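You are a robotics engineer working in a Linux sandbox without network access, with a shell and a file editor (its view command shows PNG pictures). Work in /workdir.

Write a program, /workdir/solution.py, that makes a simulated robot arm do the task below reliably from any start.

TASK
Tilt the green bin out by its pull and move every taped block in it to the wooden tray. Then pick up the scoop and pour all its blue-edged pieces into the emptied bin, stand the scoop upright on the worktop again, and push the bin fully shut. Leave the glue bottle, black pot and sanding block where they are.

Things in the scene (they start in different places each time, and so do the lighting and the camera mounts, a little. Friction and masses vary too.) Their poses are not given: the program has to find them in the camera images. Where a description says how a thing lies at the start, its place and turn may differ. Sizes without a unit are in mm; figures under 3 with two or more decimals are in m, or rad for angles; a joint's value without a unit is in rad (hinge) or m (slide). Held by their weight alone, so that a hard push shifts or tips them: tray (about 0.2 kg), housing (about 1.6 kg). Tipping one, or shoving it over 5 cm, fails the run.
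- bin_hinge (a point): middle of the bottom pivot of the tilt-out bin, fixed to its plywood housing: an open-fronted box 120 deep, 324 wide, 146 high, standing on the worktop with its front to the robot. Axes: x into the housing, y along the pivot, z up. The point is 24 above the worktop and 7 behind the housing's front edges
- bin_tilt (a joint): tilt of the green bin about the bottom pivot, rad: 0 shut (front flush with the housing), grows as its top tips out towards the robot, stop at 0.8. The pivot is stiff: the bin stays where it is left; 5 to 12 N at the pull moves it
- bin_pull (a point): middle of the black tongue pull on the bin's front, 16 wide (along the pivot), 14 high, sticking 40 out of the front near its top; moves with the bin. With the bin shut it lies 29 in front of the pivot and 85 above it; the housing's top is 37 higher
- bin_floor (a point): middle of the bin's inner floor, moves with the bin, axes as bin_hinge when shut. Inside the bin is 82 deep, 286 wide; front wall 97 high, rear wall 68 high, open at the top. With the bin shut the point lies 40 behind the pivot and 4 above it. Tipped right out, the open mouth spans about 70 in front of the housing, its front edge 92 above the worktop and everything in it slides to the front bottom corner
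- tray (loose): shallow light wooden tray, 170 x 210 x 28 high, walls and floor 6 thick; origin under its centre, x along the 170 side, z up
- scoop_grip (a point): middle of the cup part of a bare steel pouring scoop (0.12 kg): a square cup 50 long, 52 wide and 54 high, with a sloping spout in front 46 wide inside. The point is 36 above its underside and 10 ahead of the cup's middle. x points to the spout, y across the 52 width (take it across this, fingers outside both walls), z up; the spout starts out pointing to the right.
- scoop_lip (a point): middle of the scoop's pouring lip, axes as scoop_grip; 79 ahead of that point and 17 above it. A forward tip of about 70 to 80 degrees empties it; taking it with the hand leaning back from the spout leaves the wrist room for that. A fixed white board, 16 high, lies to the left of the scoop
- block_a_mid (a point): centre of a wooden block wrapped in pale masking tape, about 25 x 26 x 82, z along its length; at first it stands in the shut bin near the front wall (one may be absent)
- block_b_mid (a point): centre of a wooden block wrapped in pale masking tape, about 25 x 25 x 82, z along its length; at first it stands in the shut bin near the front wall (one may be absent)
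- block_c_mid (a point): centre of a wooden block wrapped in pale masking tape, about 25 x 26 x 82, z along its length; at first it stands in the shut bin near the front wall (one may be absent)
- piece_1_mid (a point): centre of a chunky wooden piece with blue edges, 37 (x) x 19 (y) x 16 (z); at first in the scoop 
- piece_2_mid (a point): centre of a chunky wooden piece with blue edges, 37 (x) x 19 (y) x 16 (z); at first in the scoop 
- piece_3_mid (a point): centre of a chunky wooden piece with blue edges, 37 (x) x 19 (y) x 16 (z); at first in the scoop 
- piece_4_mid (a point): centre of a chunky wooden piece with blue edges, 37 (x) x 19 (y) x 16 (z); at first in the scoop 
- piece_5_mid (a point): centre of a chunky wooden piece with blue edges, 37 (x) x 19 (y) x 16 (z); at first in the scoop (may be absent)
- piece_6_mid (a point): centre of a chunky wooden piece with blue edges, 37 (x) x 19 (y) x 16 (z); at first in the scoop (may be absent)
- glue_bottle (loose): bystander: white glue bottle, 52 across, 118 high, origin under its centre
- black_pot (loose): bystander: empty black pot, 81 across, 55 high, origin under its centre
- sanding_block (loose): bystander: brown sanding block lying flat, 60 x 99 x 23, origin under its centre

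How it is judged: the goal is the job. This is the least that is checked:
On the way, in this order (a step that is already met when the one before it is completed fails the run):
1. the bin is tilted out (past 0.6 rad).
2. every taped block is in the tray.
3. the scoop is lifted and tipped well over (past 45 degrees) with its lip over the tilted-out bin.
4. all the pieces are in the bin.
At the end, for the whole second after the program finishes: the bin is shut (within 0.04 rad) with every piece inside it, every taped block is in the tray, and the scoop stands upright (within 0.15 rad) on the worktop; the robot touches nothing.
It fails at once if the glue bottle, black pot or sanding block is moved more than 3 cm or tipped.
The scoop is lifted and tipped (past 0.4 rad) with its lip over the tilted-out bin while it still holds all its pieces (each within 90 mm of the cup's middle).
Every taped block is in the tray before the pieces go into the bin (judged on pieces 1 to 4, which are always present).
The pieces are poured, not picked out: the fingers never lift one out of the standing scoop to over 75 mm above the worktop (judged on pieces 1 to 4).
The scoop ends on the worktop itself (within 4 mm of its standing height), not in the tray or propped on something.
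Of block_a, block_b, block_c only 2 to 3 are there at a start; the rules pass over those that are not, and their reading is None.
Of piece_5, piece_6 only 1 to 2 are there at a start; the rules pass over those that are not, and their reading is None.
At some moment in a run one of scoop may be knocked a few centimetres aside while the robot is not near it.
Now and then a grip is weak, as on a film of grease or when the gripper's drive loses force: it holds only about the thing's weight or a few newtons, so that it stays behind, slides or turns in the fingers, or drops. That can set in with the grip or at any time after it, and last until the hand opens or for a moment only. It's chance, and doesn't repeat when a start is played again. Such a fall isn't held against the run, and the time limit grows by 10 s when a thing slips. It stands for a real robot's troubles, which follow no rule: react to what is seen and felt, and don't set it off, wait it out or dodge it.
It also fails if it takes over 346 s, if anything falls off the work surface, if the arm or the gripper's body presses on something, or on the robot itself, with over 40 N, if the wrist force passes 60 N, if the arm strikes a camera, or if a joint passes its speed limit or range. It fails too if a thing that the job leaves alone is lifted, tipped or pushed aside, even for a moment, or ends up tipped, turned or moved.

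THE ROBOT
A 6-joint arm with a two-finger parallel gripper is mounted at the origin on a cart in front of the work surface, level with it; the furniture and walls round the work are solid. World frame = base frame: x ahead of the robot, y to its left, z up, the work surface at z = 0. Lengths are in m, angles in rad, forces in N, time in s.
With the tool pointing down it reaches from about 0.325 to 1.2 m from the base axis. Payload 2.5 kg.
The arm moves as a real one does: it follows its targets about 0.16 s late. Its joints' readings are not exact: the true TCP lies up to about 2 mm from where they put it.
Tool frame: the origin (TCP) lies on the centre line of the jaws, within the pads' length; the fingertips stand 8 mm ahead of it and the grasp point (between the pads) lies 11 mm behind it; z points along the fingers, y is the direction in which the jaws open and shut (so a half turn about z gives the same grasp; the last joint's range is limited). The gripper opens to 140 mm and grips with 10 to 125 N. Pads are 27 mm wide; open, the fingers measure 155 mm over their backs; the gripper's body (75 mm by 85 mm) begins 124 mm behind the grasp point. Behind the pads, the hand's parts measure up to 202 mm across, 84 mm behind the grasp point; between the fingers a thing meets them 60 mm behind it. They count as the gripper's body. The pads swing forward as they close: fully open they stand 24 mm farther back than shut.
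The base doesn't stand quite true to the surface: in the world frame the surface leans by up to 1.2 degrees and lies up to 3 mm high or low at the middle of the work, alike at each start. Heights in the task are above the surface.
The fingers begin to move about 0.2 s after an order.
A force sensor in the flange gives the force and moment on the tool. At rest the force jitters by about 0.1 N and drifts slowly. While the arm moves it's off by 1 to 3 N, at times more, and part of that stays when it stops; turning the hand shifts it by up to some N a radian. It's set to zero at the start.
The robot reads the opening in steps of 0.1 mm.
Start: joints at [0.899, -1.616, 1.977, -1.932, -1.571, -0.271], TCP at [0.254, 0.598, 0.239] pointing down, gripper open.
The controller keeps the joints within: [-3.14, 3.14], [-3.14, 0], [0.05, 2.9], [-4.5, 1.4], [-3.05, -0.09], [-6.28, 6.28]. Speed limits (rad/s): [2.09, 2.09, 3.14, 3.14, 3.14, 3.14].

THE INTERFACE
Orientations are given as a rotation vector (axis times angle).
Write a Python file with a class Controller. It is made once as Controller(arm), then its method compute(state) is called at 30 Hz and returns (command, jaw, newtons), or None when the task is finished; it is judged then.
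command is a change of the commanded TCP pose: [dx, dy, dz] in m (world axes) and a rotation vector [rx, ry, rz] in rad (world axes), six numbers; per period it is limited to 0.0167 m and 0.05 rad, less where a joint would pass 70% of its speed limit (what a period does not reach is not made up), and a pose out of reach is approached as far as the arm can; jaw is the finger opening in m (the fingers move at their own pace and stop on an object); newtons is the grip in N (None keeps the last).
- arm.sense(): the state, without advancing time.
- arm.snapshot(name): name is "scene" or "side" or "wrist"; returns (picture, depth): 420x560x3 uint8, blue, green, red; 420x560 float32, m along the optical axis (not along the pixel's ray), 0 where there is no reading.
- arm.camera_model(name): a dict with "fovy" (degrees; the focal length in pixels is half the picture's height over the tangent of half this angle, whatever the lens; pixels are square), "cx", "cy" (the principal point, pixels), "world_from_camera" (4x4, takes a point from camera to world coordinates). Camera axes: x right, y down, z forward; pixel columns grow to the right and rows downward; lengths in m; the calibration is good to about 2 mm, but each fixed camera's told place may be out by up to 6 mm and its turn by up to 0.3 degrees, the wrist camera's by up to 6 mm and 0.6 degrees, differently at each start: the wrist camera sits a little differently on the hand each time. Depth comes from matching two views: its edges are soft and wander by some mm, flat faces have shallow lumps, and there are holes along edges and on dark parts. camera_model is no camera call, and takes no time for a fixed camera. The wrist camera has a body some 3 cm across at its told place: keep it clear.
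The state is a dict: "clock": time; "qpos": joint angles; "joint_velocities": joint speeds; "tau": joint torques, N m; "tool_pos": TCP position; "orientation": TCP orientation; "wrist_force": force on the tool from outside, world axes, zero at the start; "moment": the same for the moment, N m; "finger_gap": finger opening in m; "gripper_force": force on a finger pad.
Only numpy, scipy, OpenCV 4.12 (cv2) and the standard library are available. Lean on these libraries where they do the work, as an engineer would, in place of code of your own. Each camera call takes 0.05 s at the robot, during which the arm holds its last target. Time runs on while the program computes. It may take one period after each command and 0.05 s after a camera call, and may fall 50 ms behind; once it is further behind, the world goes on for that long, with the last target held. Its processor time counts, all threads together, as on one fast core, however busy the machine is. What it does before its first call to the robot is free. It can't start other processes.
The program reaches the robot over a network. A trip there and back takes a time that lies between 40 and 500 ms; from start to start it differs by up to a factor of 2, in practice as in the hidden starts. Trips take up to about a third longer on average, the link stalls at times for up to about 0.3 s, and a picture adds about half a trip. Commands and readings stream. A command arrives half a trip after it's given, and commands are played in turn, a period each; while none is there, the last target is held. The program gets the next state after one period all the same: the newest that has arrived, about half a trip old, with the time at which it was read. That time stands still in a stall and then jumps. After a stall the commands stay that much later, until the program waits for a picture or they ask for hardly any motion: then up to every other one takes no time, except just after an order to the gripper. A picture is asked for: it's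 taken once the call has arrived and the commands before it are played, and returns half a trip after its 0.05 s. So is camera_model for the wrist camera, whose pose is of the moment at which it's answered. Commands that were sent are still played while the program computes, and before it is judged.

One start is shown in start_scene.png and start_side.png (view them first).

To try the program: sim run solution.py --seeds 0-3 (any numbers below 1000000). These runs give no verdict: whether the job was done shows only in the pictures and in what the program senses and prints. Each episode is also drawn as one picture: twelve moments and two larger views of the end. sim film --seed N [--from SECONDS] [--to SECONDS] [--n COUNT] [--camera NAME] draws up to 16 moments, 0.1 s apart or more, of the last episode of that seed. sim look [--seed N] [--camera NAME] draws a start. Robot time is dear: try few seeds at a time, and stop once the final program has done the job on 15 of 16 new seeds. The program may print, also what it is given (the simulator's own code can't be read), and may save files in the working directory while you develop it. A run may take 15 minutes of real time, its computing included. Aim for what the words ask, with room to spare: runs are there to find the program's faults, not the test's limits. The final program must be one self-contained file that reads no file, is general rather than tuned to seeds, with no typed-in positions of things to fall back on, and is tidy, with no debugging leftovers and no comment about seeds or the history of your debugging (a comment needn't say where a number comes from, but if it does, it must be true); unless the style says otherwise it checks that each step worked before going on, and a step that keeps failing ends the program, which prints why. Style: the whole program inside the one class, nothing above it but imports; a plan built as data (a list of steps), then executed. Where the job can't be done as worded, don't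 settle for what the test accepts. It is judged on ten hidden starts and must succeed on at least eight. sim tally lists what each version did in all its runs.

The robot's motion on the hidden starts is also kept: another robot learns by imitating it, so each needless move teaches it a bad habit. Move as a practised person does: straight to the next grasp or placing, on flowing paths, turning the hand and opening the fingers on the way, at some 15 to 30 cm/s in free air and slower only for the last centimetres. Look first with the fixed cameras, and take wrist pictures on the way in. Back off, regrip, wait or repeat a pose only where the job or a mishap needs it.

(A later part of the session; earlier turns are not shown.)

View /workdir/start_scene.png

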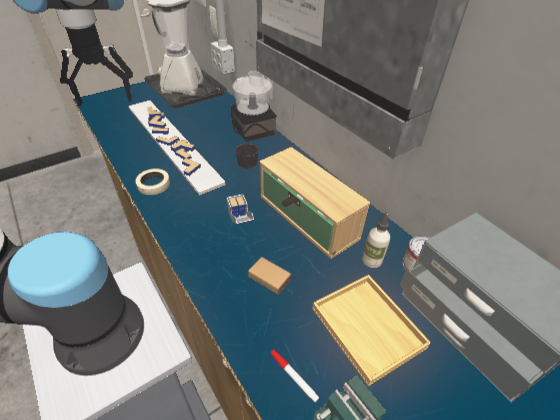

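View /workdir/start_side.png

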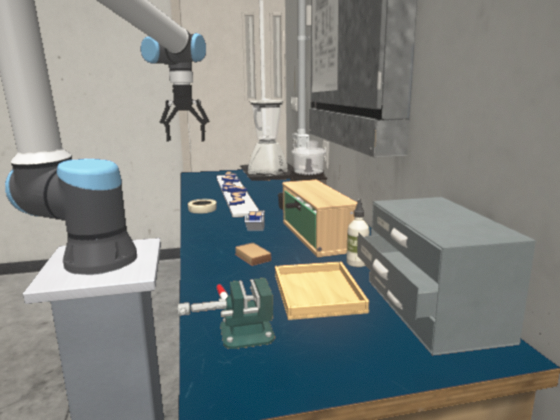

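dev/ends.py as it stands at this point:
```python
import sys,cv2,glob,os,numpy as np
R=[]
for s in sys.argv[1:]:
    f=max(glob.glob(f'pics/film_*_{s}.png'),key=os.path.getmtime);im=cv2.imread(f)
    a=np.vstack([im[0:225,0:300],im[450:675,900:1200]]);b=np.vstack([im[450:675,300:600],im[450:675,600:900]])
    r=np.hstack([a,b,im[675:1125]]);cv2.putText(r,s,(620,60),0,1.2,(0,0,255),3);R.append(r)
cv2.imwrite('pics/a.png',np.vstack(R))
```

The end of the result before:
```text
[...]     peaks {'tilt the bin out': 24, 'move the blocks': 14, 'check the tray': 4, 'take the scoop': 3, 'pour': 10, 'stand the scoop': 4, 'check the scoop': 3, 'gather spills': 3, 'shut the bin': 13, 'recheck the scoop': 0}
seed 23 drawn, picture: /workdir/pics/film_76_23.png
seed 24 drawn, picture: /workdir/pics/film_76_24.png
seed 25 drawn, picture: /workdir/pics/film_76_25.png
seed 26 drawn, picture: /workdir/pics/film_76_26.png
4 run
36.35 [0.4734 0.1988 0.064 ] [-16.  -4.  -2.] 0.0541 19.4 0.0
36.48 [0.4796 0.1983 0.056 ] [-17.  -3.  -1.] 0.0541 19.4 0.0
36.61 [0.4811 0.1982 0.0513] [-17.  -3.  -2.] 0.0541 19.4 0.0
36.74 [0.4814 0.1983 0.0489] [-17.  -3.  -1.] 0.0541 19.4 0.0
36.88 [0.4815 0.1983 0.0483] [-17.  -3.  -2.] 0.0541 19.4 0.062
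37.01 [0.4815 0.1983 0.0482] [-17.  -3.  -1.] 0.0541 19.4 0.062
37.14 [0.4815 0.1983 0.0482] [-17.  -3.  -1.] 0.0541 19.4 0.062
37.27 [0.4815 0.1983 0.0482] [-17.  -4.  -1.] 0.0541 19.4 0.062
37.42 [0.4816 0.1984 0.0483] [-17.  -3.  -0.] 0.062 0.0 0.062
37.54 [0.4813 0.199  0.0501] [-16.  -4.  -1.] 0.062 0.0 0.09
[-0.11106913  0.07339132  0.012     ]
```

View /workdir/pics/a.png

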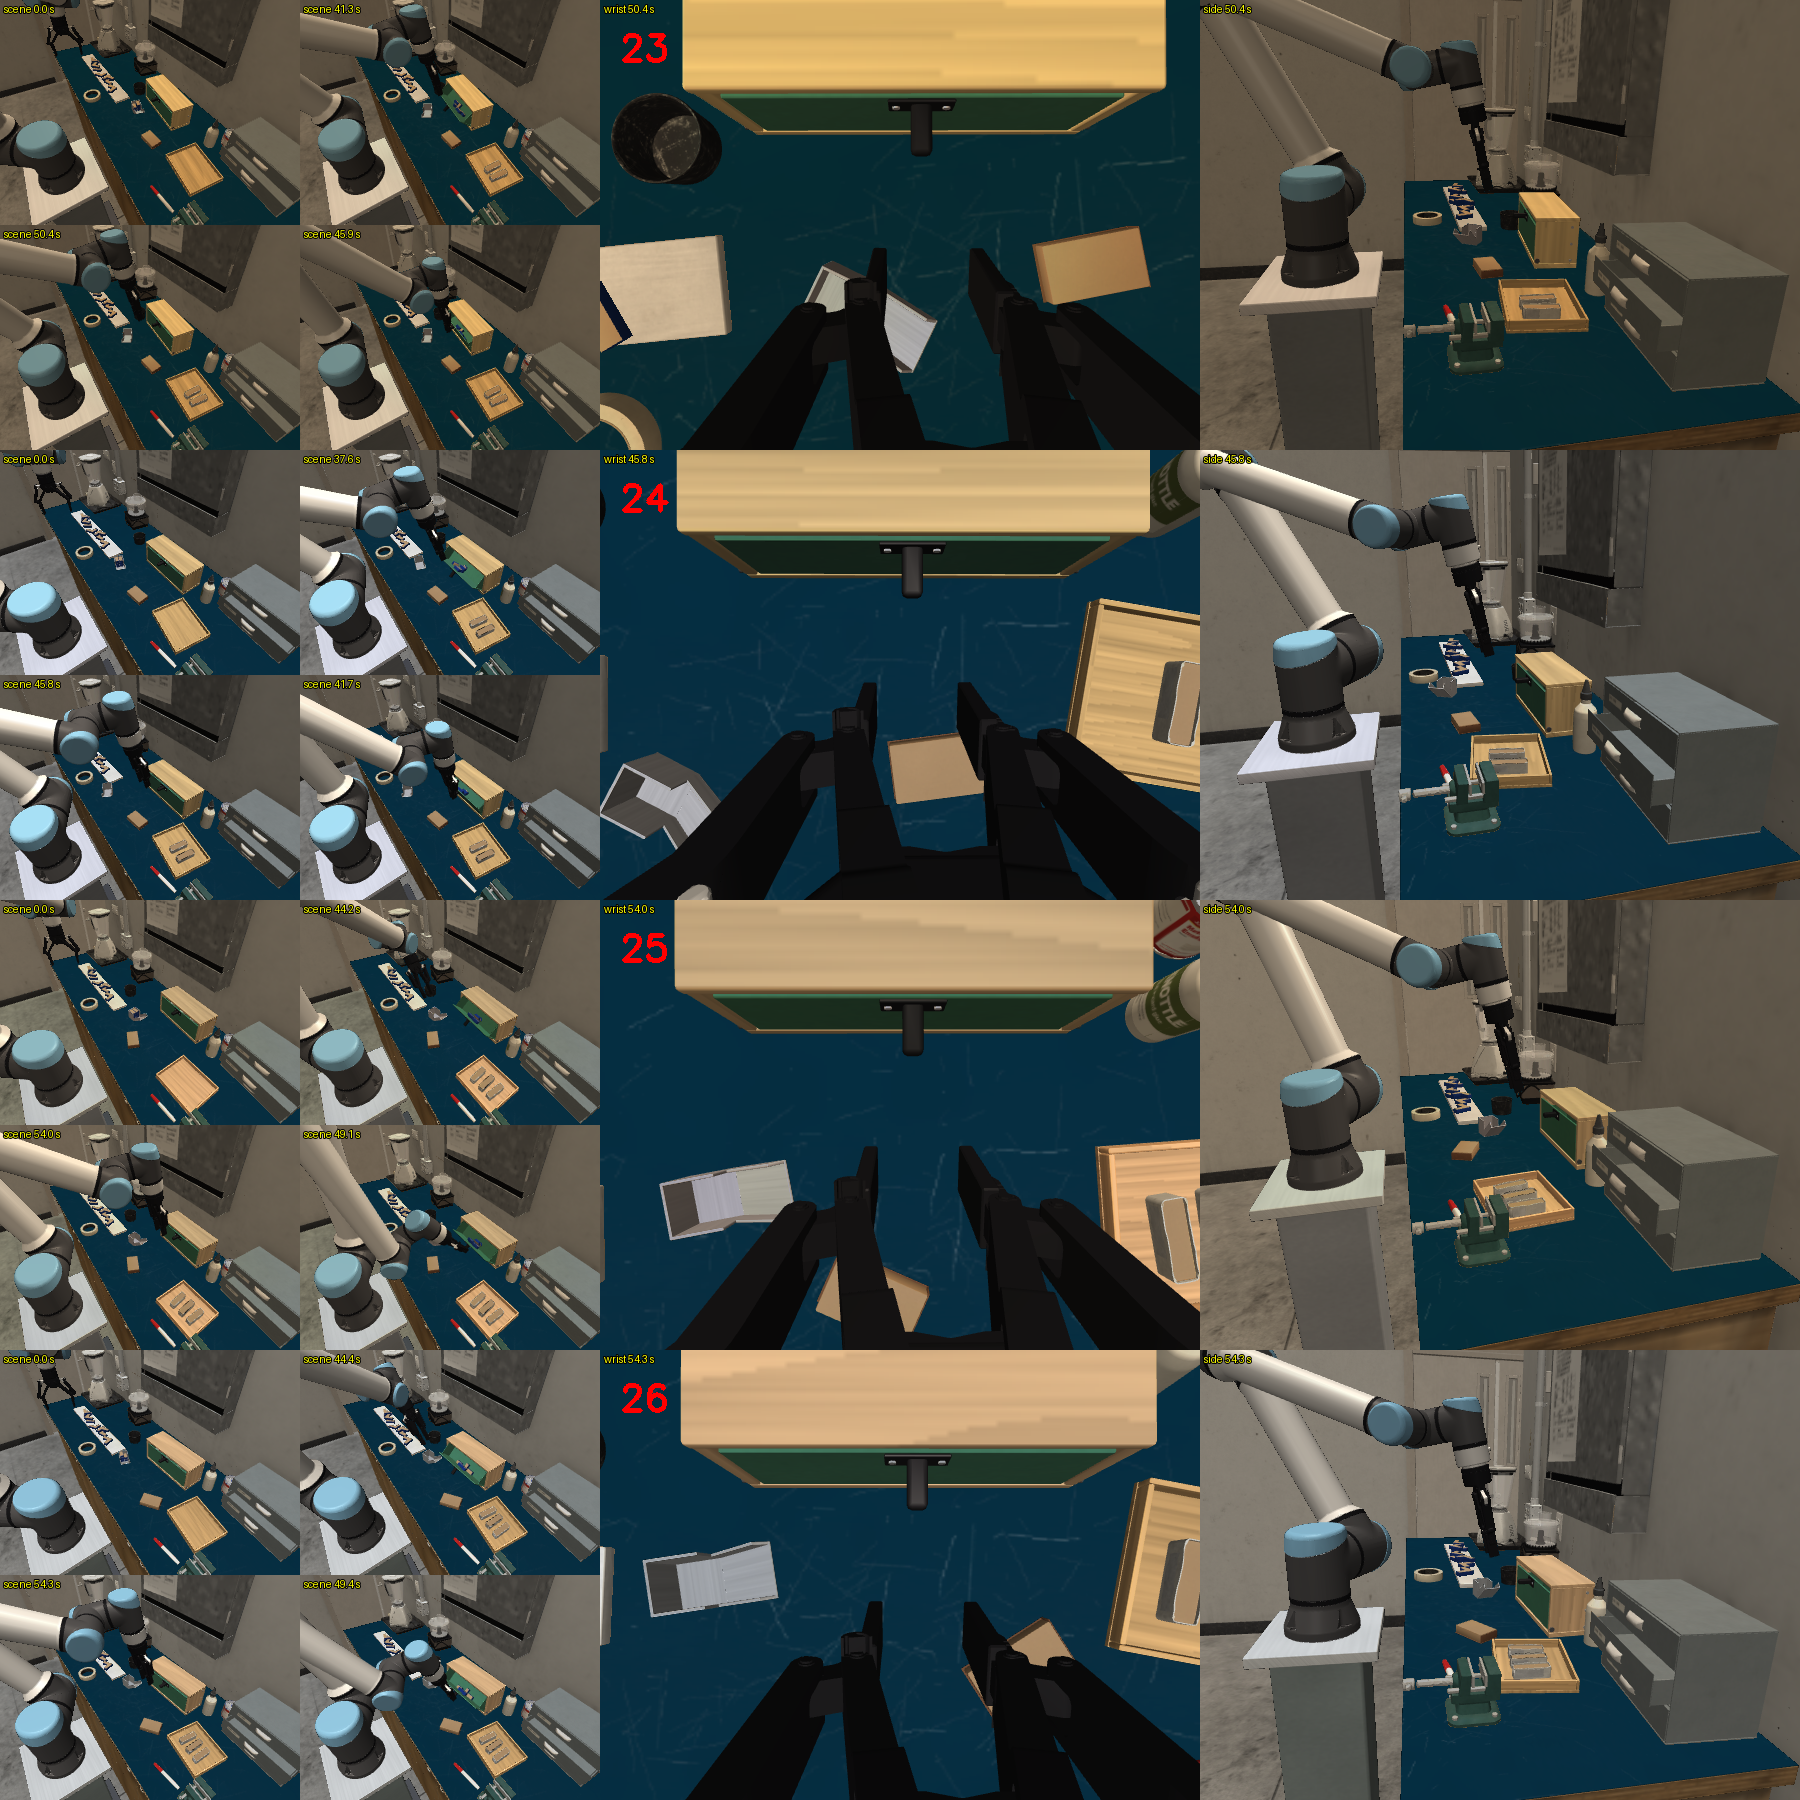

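```bash
cd /workdir && cp solution.py dev/sol_frozen.py; sim run solution.py --seeds 27-30; python3 dev/ends.py 27 28 29 30
```

View /workdir/pics/a.png

```text
seed 27: ran (48.32 s, 0.2 s of it while the program computed)
  peaks (forces smoothed over 0.04 s; joint_speed as a share of its limit): {'wrist_N': 18.06, 'joint_speed': 0.56}
  printed:
    Done.
seed 28: ran (48.31 s, 0.33 s of it while the program computed)
  peaks (forces smoothed over 0.04 s; joint_speed as a share of its limit): {'wrist_N': 17.6, 'joint_speed': 0.56}
  printed:
    Done.
seed 29: ran (53.45 s, 0.26 s of it while the program computed)
  peaks (forces smoothed over 0.04 s; joint_speed as a share of its limit): {'wrist_N': 20.04, 'joint_speed': 0.57}
  printed:
    Done.
seed 30: ran (50.98 s, 0.12 s of it while the program computed)
  peaks (forces smoothed over 0.04 s; joint_speed as a share of its limit): {'wrist_N': 18.83, 'joint_speed': 0.56}
  printed:
    Done.
seed 27 drawn, picture: /workdir/pics/film_80_27.png
seed 28 drawn, picture: /workdir/pics/film_80_28.png
seed 29 drawn, picture: /workdir/pics/film_80_29.png
seed 30 drawn, picture: /workdir/pics/film_80_30.png
4 run
```

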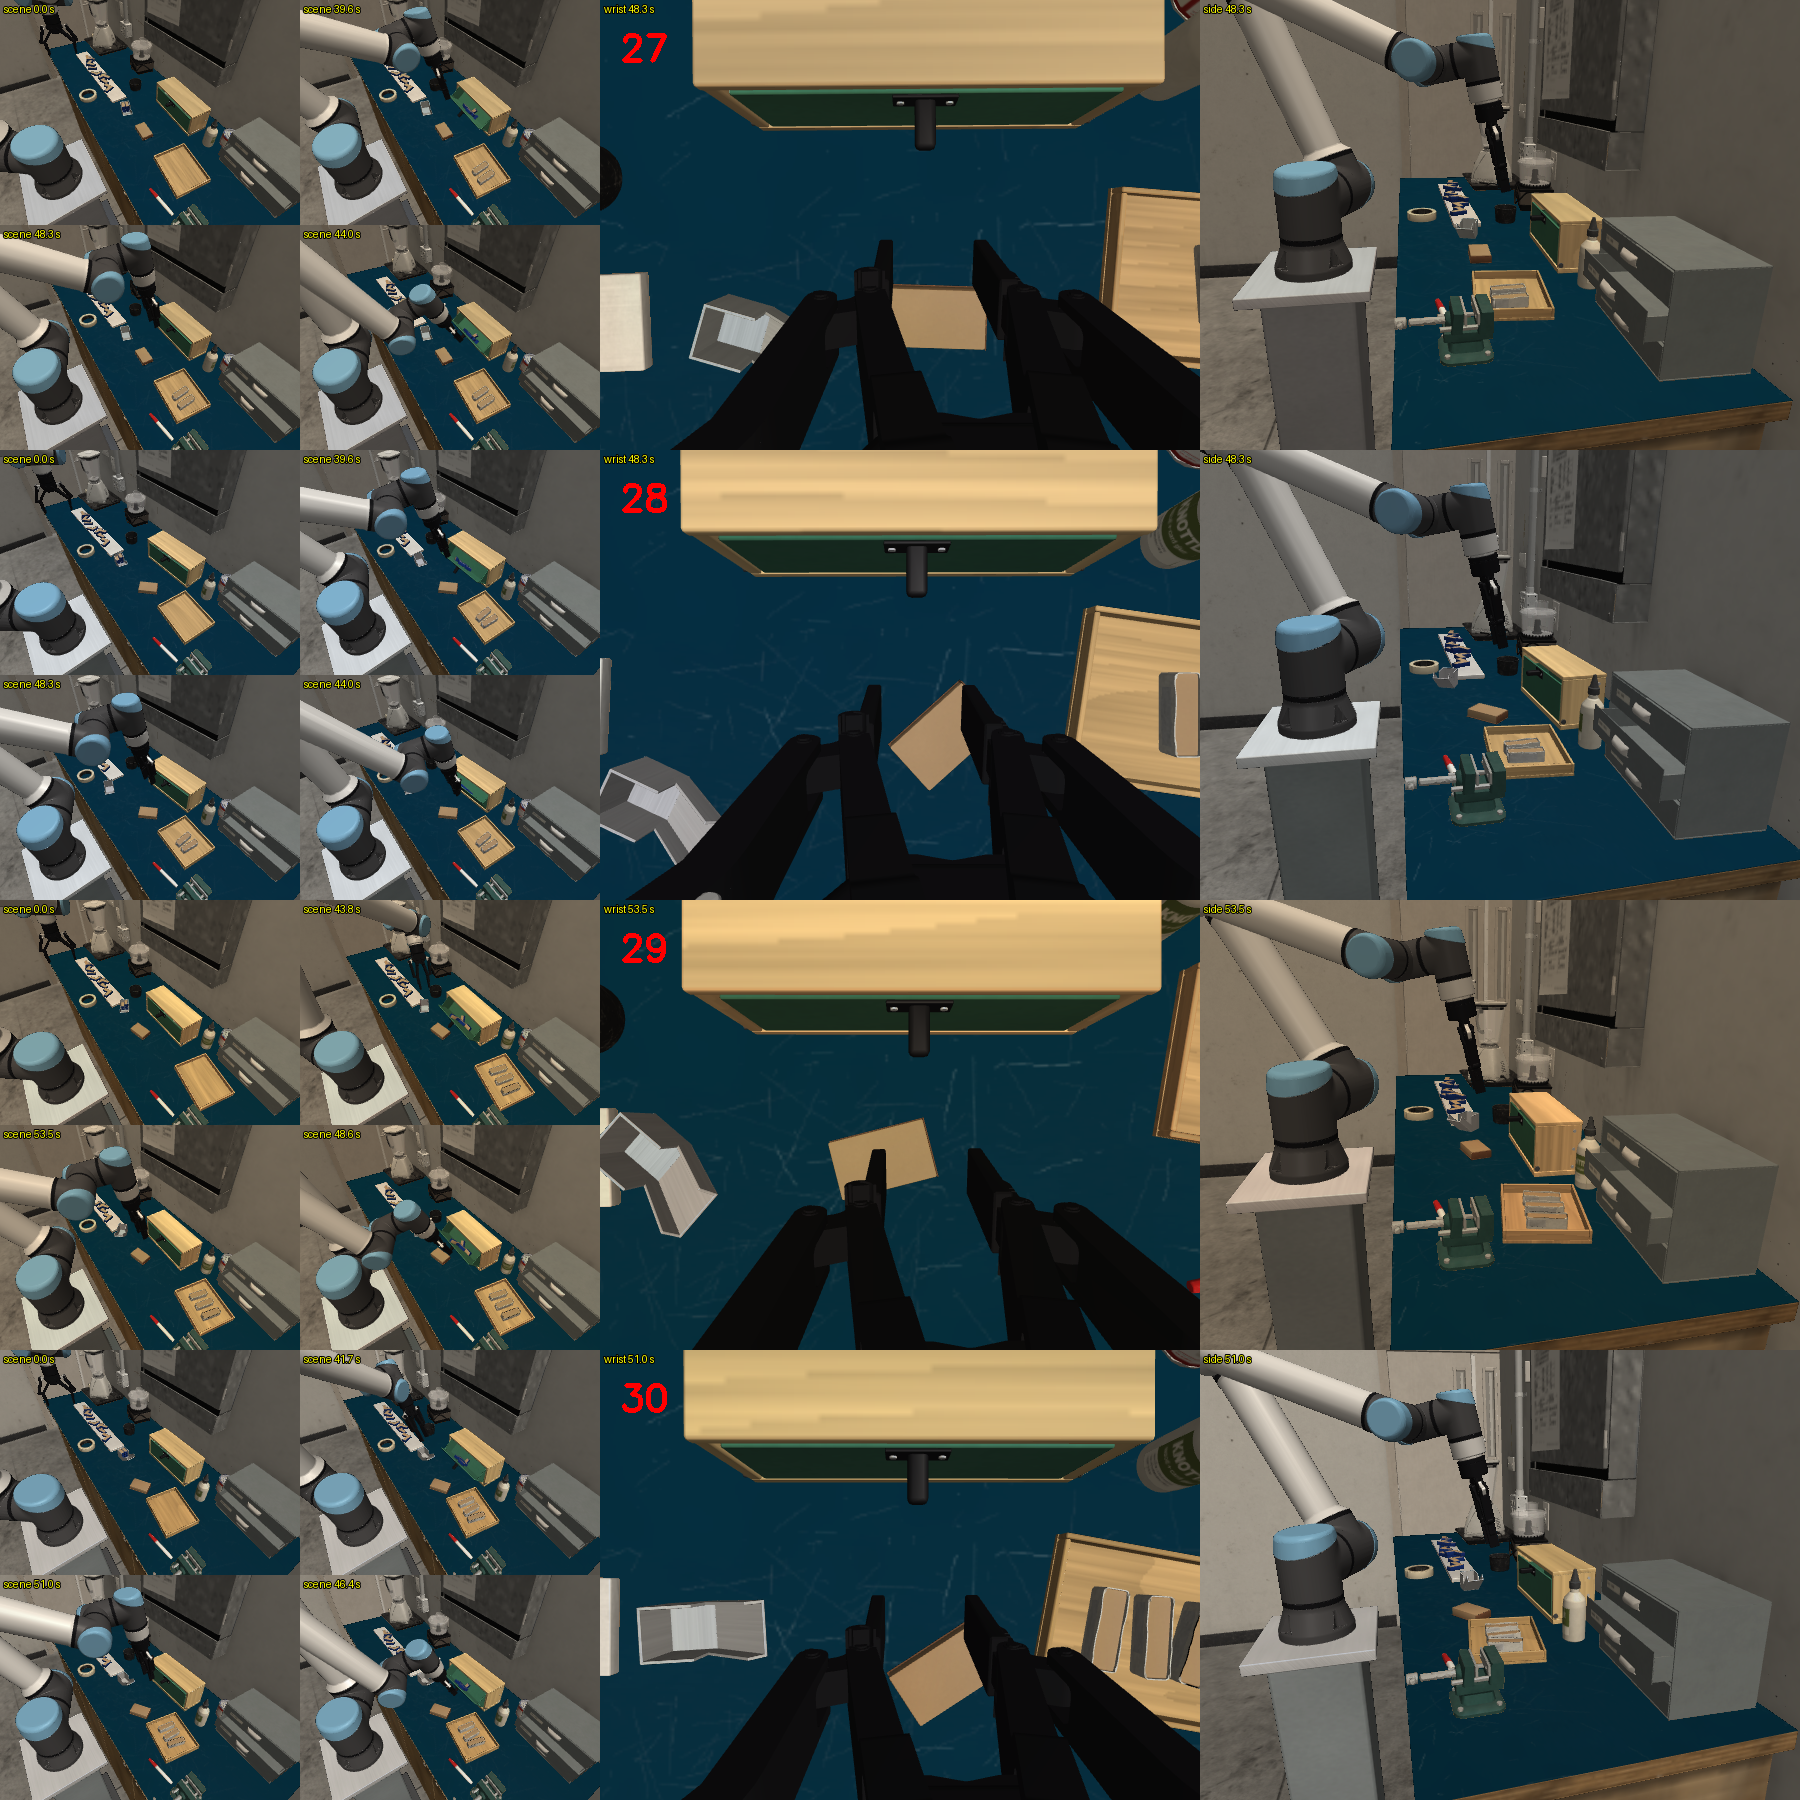

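```bash
cd /workdir && sim run solution.py --seeds 31-34 | sed 's/(forces smoothed.*limit)//'; python3 dev/ends.py 31 32 33 34
```

View /workdir/pics/a.png

```text
seed 31: ran (52.97 s, 0.12 s of it while the program computed)
  peaks : {'wrist_N': 19.12, 'joint_speed': 0.57}
  printed:
    Done.
seed 32: ran (55.86 s, 0.09 s of it while the program computed)
  peaks : {'wrist_N': 17.78, 'joint_speed': 0.57}
  printed:
    Done.
seed 33: ran (46.73 s, 0.21 s of it while the program computed)
  peaks : {'wrist_N': 20.12, 'joint_speed': 0.56}
  printed:
    Done.
seed 34: ran (52.76 s, 0.23 s of it while the program computed)
  peaks : {'wrist_N': 16.9, 'joint_speed': 0.57}
  printed:
    Done.
seed 31 drawn, picture: /workdir/pics/film_84_31.png
seed 32 drawn, picture: /workdir/pics/film_84_32.png
seed 33 drawn, picture: /workdir/pics/film_84_33.png
seed 34 drawn, picture: /workdir/pics/film_84_34.png
4 run
```

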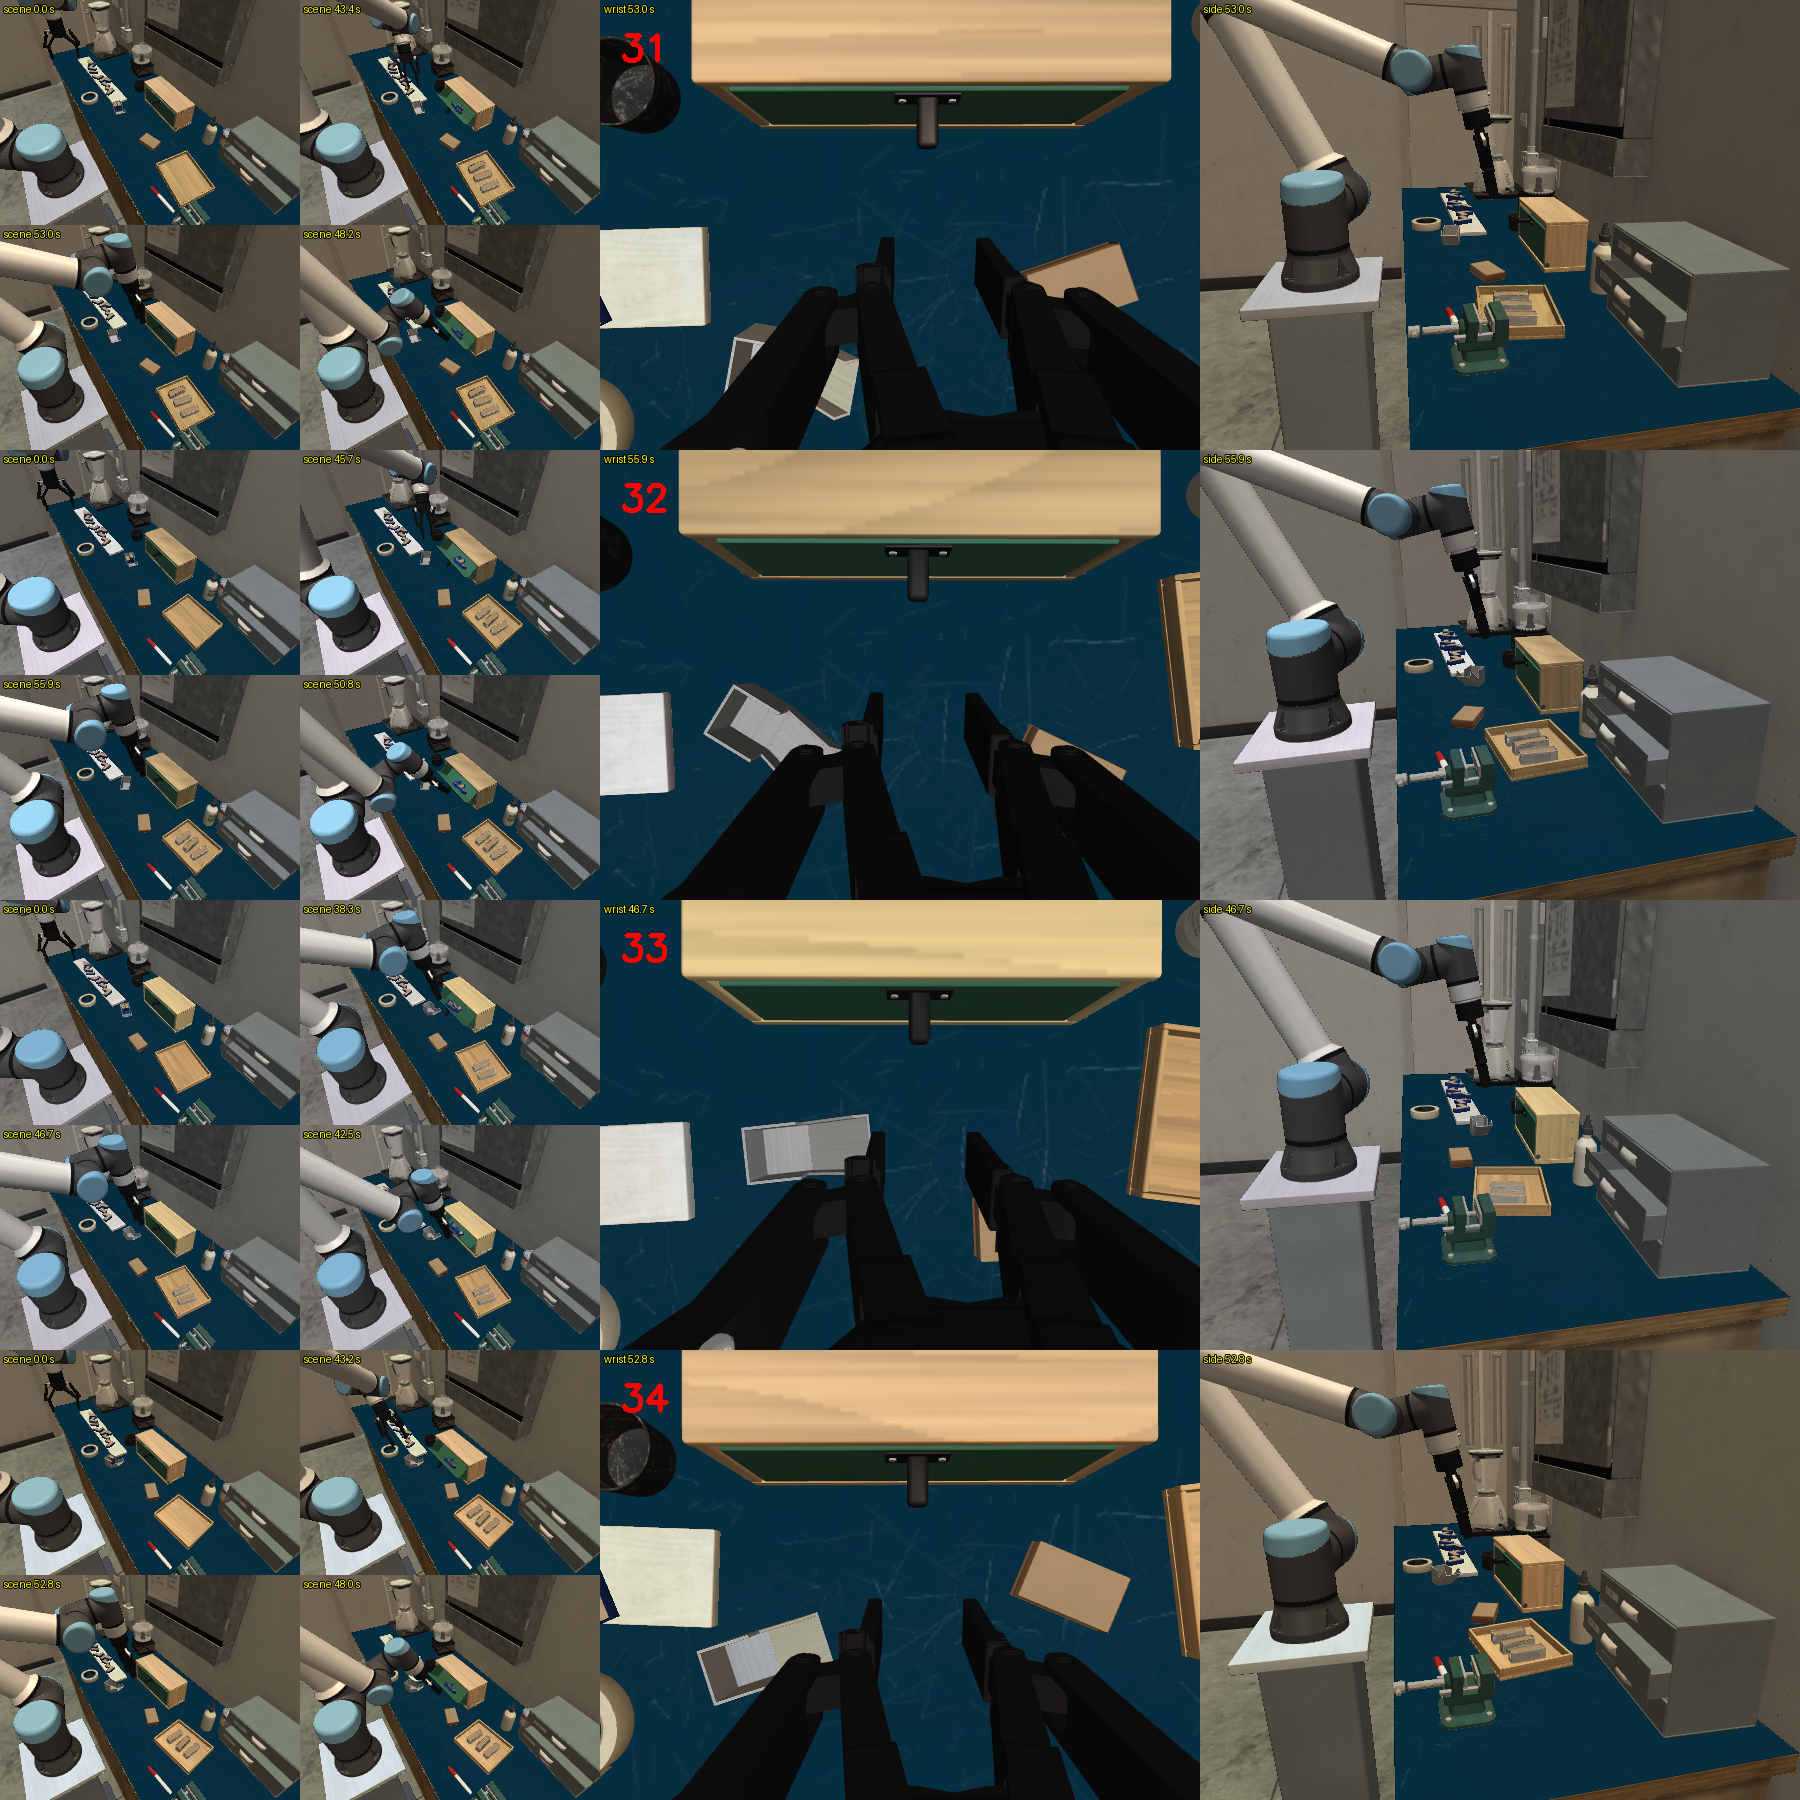

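```bash
cd /workdir && sim run solution.py --seeds 35-39 | sed 's/(forces smoothed.*limit)//'; python3 dev/ends.py 35 36 37 38 39
```

View /workdir/pics/a.png

```text
seed 35: ran (47.25 s, 0.14 s of it while the program computed)
  peaks : {'wrist_N': 17.18, 'joint_speed': 0.57}
  printed:
    Done.
seed 36: ran (53.7 s, 0.12 s of it while the program computed)
  peaks : {'wrist_N': 19.58, 'joint_speed': 0.58}
  printed:
    Done.
seed 37: ran (54.2 s, 0.14 s of it while the program computed)
  peaks : {'wrist_N': 19.3, 'joint_speed': 0.56}
  printed:
    Done.
seed 38: ran (47.83 s)
  peaks : {'wrist_N': 18.1, 'joint_speed': 0.58}
  printed:
    Done.
seed 39: ran (52.18 s, 0.23 s of it while the program computed)
  peaks : {'wrist_N': 17.98, 'joint_speed': 0.56}
  printed:
    Done.
seed 35 drawn, picture: /workdir/pics/film_89_35.png
seed 36 drawn, picture: /workdir/pics/film_89_36.png
seed 37 drawn, picture: /workdir/pics/film_89_37.png
seed 38 drawn, picture: /workdir/pics/film_89_38.png
seed 39 drawn, picture: /workdir/pics/film_89_39.png
5 run
```

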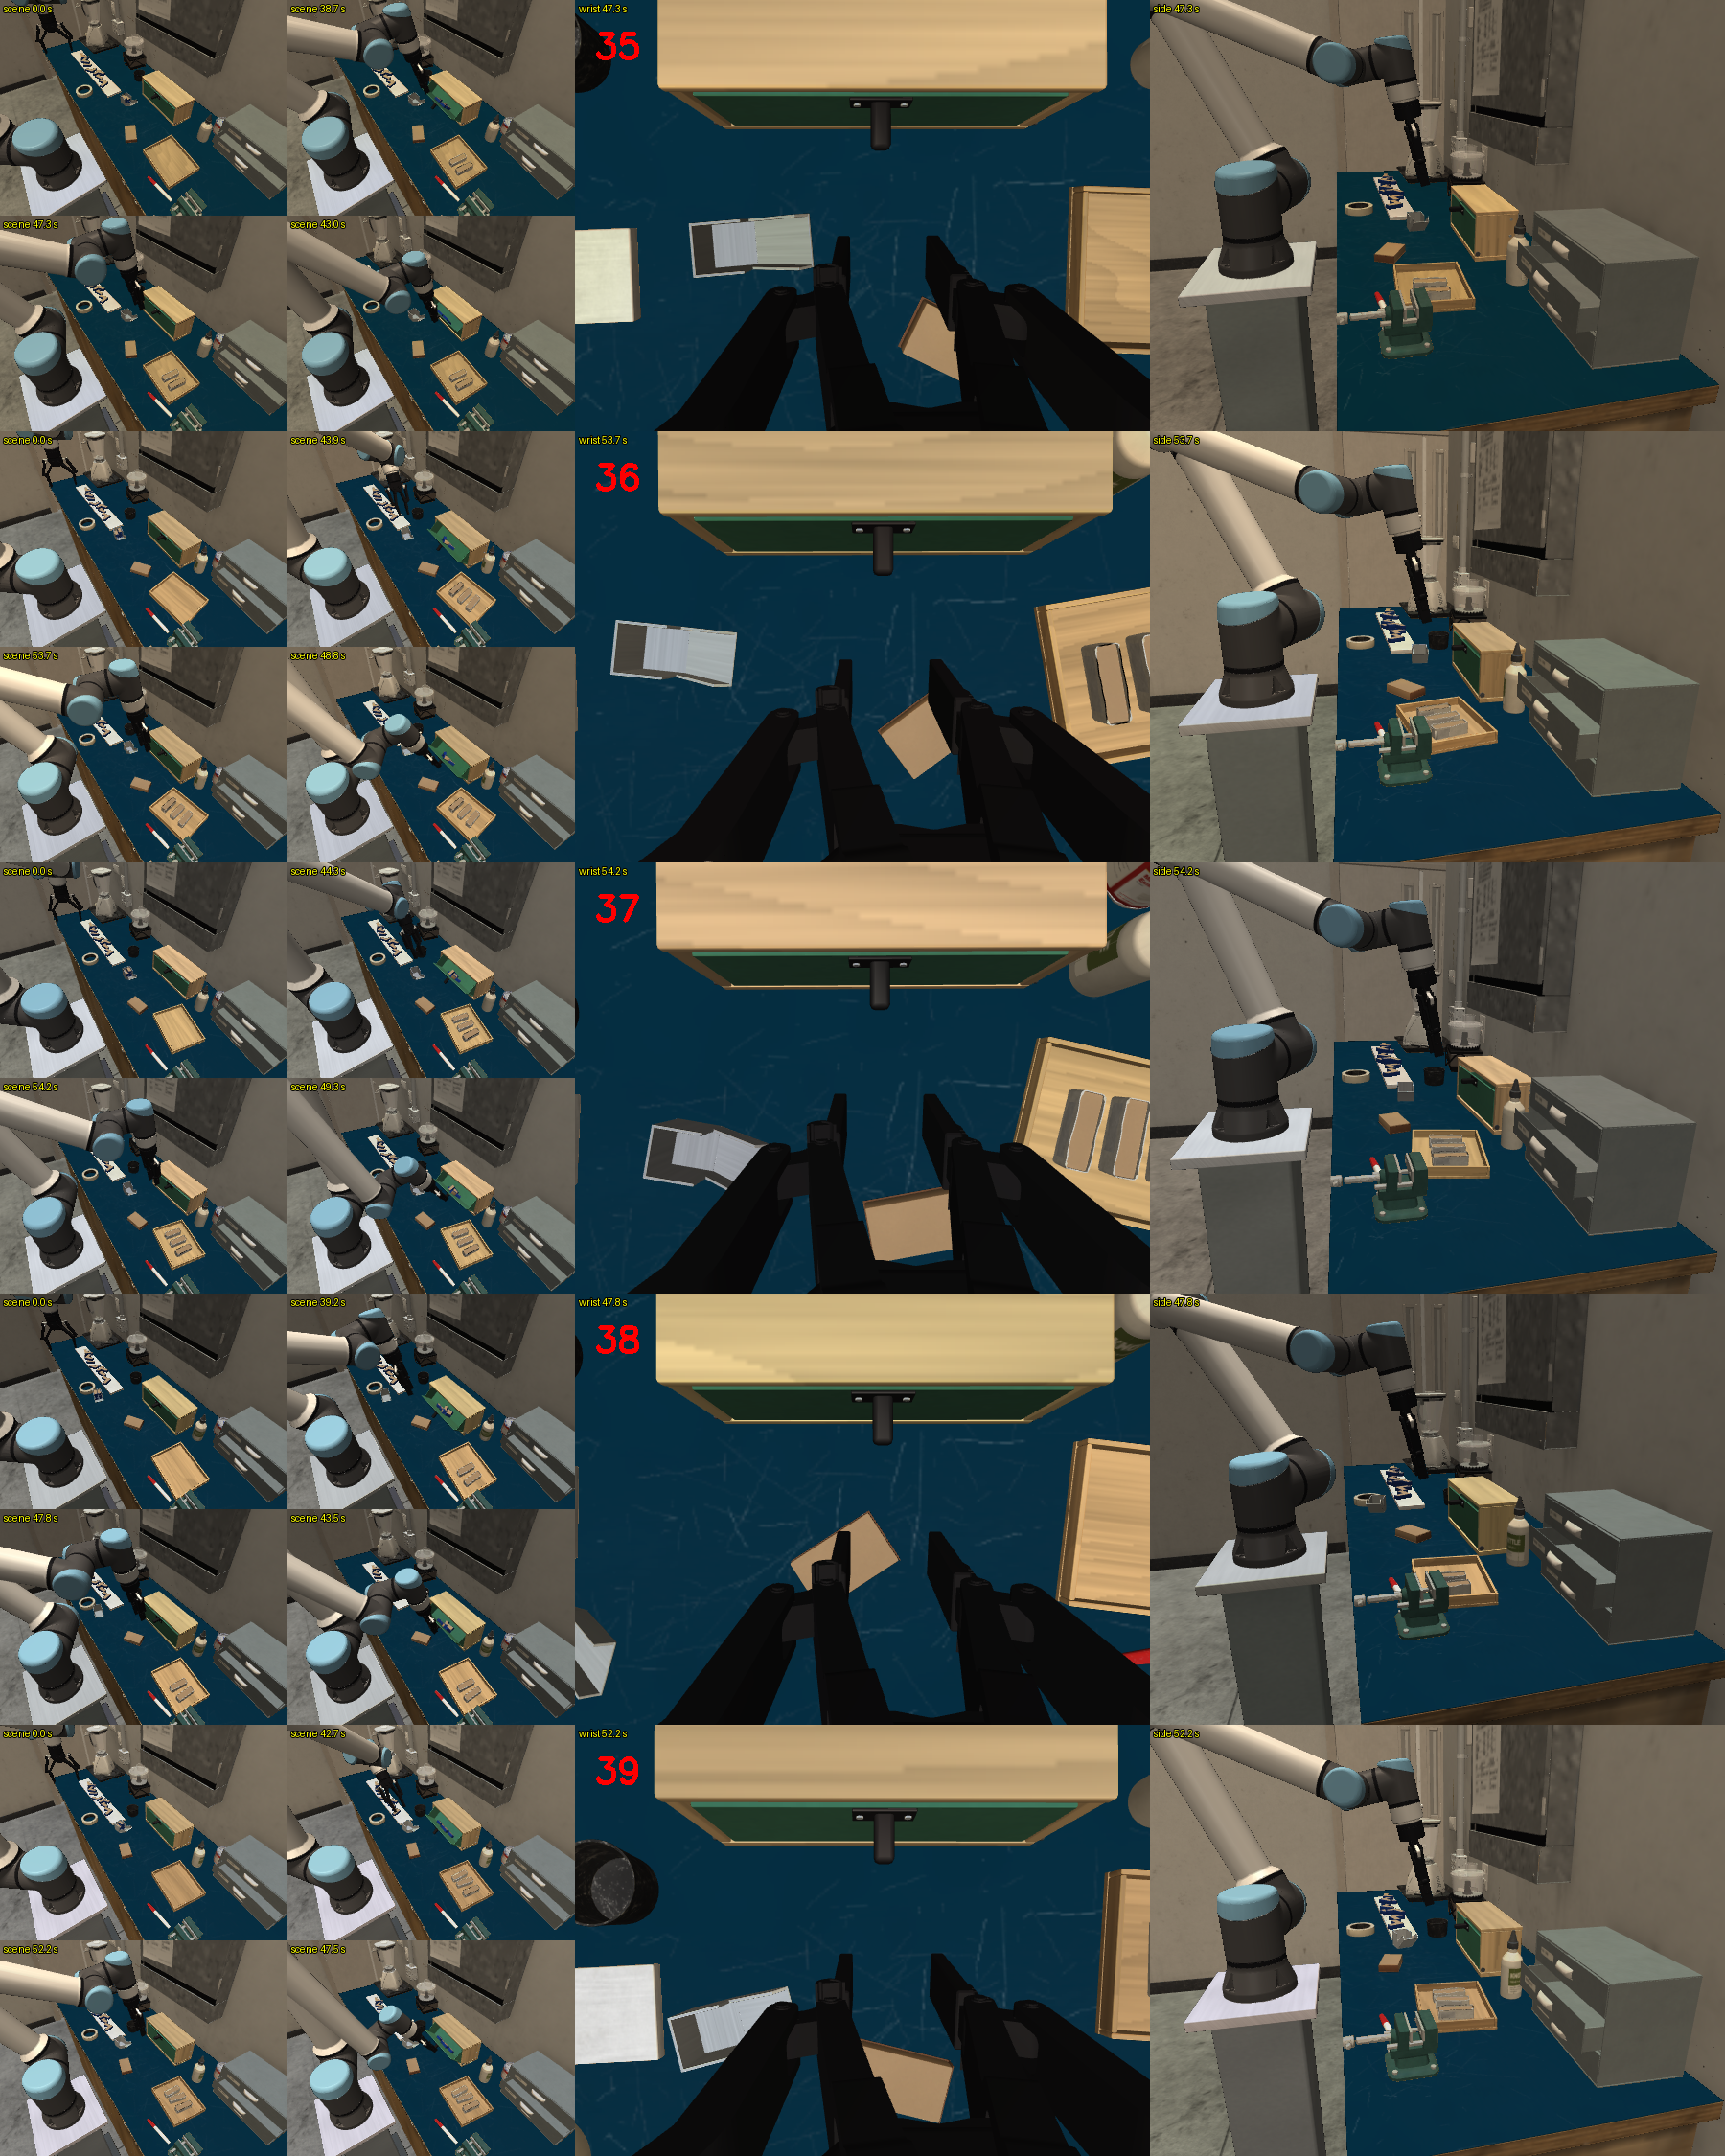

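```bash
cd /workdir && cmp solution.py dev/sol_frozen.py && echo same; grep -n -i "seed\|debug\|open(\|print(" solution.py; python3 -m pyflakes solution.py 2>&1 | head -3; sim tally | tail -25; python3 dev/ends.py 12 14 15
```

View /workdir/pics/a.png

```text
same
140:                print(f"{self.state['clock']:.1f} s, {step.name}: {mishap}")
142:                    print(f"Stopping: '{step.name}' failed {step.tries} times.")
145:        print("Done.")
versions 1-5: 24 runs
version 6, dev/run.py: 4 runs, on seeds 4-7; peak wrist force 38 N, highest fall 0 mm, largest shift of a thing to be left alone 0 mm
version 7, dev/run.py: 3 runs, on seeds 0-2; peak wrist force 25 N, highest fall 52 mm, largest shift of a thing to be left alone 0 mm
version 8, dev/run.py: 4 runs, on seeds 0-3; peak wrist force 22 N, highest fall 26 mm, largest shift of a thing to be left alone 0 mm
version 9, dev/run.py: 8 runs, on seeds 4-11; peak wrist force 22 N, highest fall 40 mm, largest shift of a thing to be left alone 0 mm
version 10, dev/run.py: 8 runs, on seeds 4-11; peak wrist force 24 N, highest fall 78 mm, largest shift of a thing to be left alone 9 mm
version 11, dev/run.py: 6 runs, on seeds 0-4,10; peak wrist force 65 N, highest fall 234 mm, largest shift of a thing to be left alone 2 mm
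version 12, dev/run.py: 4 runs, on seeds 12-15; peak wrist force 32 N, highest fall 44 mm, largest shift of a thing to be left alone 0 mm
version 13, dev/run.py: 9 runs, on seeds 13,16-23; peak wrist force 20 N, highest fall 46 mm, largest shift of a thing to be left alone 0 mm
version 14, dev/run.py: 1 runs, on seeds 15; peak wrist force 18 N, highest fall 26 mm, largest shift of a thing to be left alone 0 mm
version 15, dev/run.py: 1 runs, on seeds 23; peak wrist force 19 N, highest fall 22 mm, largest shift of a thing to be left alone 0 mm
version 16, dev/run.py: 4 runs, on seeds 23-26; peak wrist force 21 N, highest fall 37 mm, largest shift of a thing to be left alone 0 mm
version 17, solution.py as it stands: 13 runs, on seeds 27-39; peak wrist force 20 N, highest fall 45 mm, largest shift of a thing to be left alone 0 mm
```

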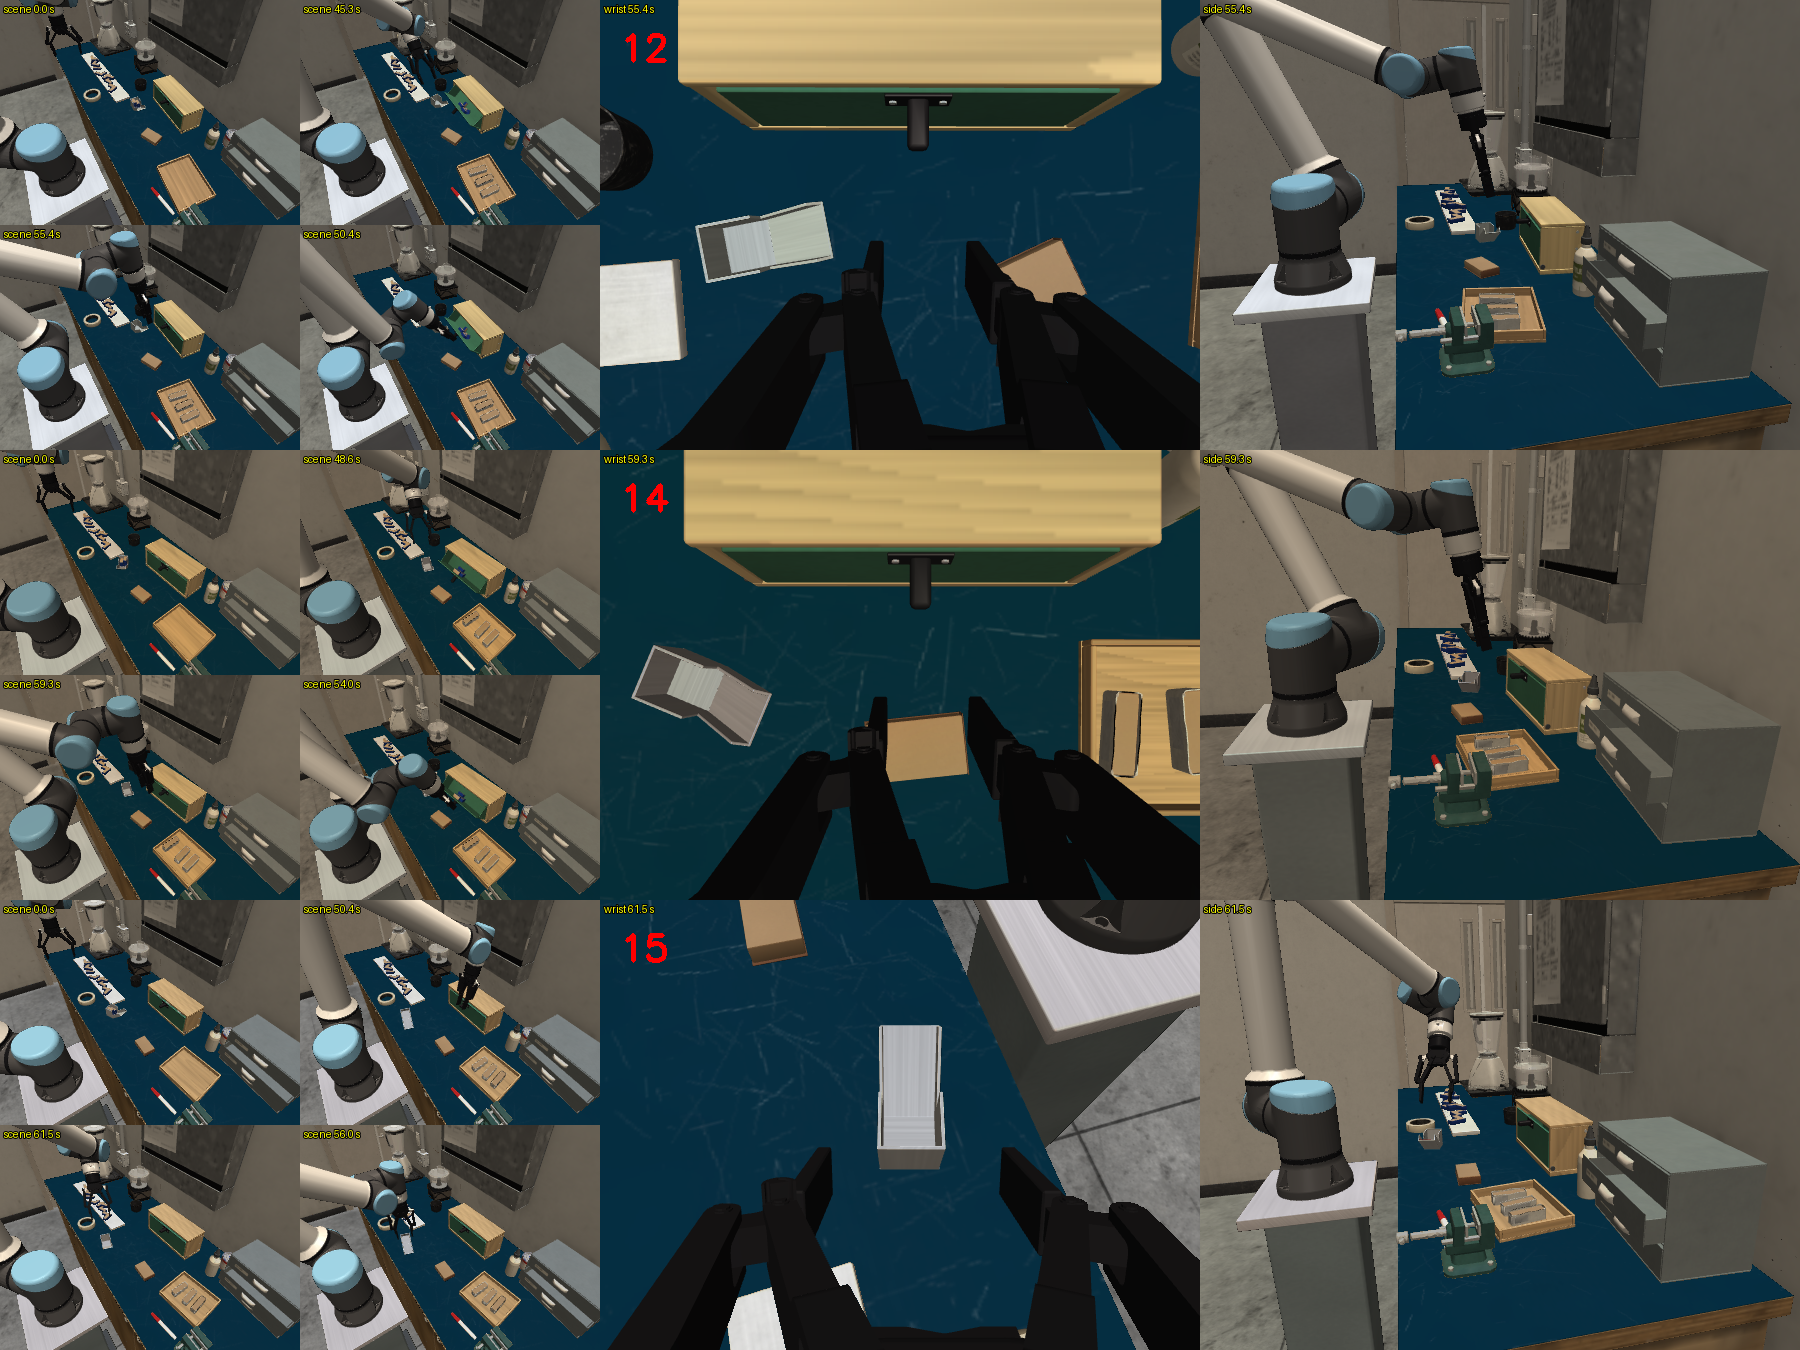

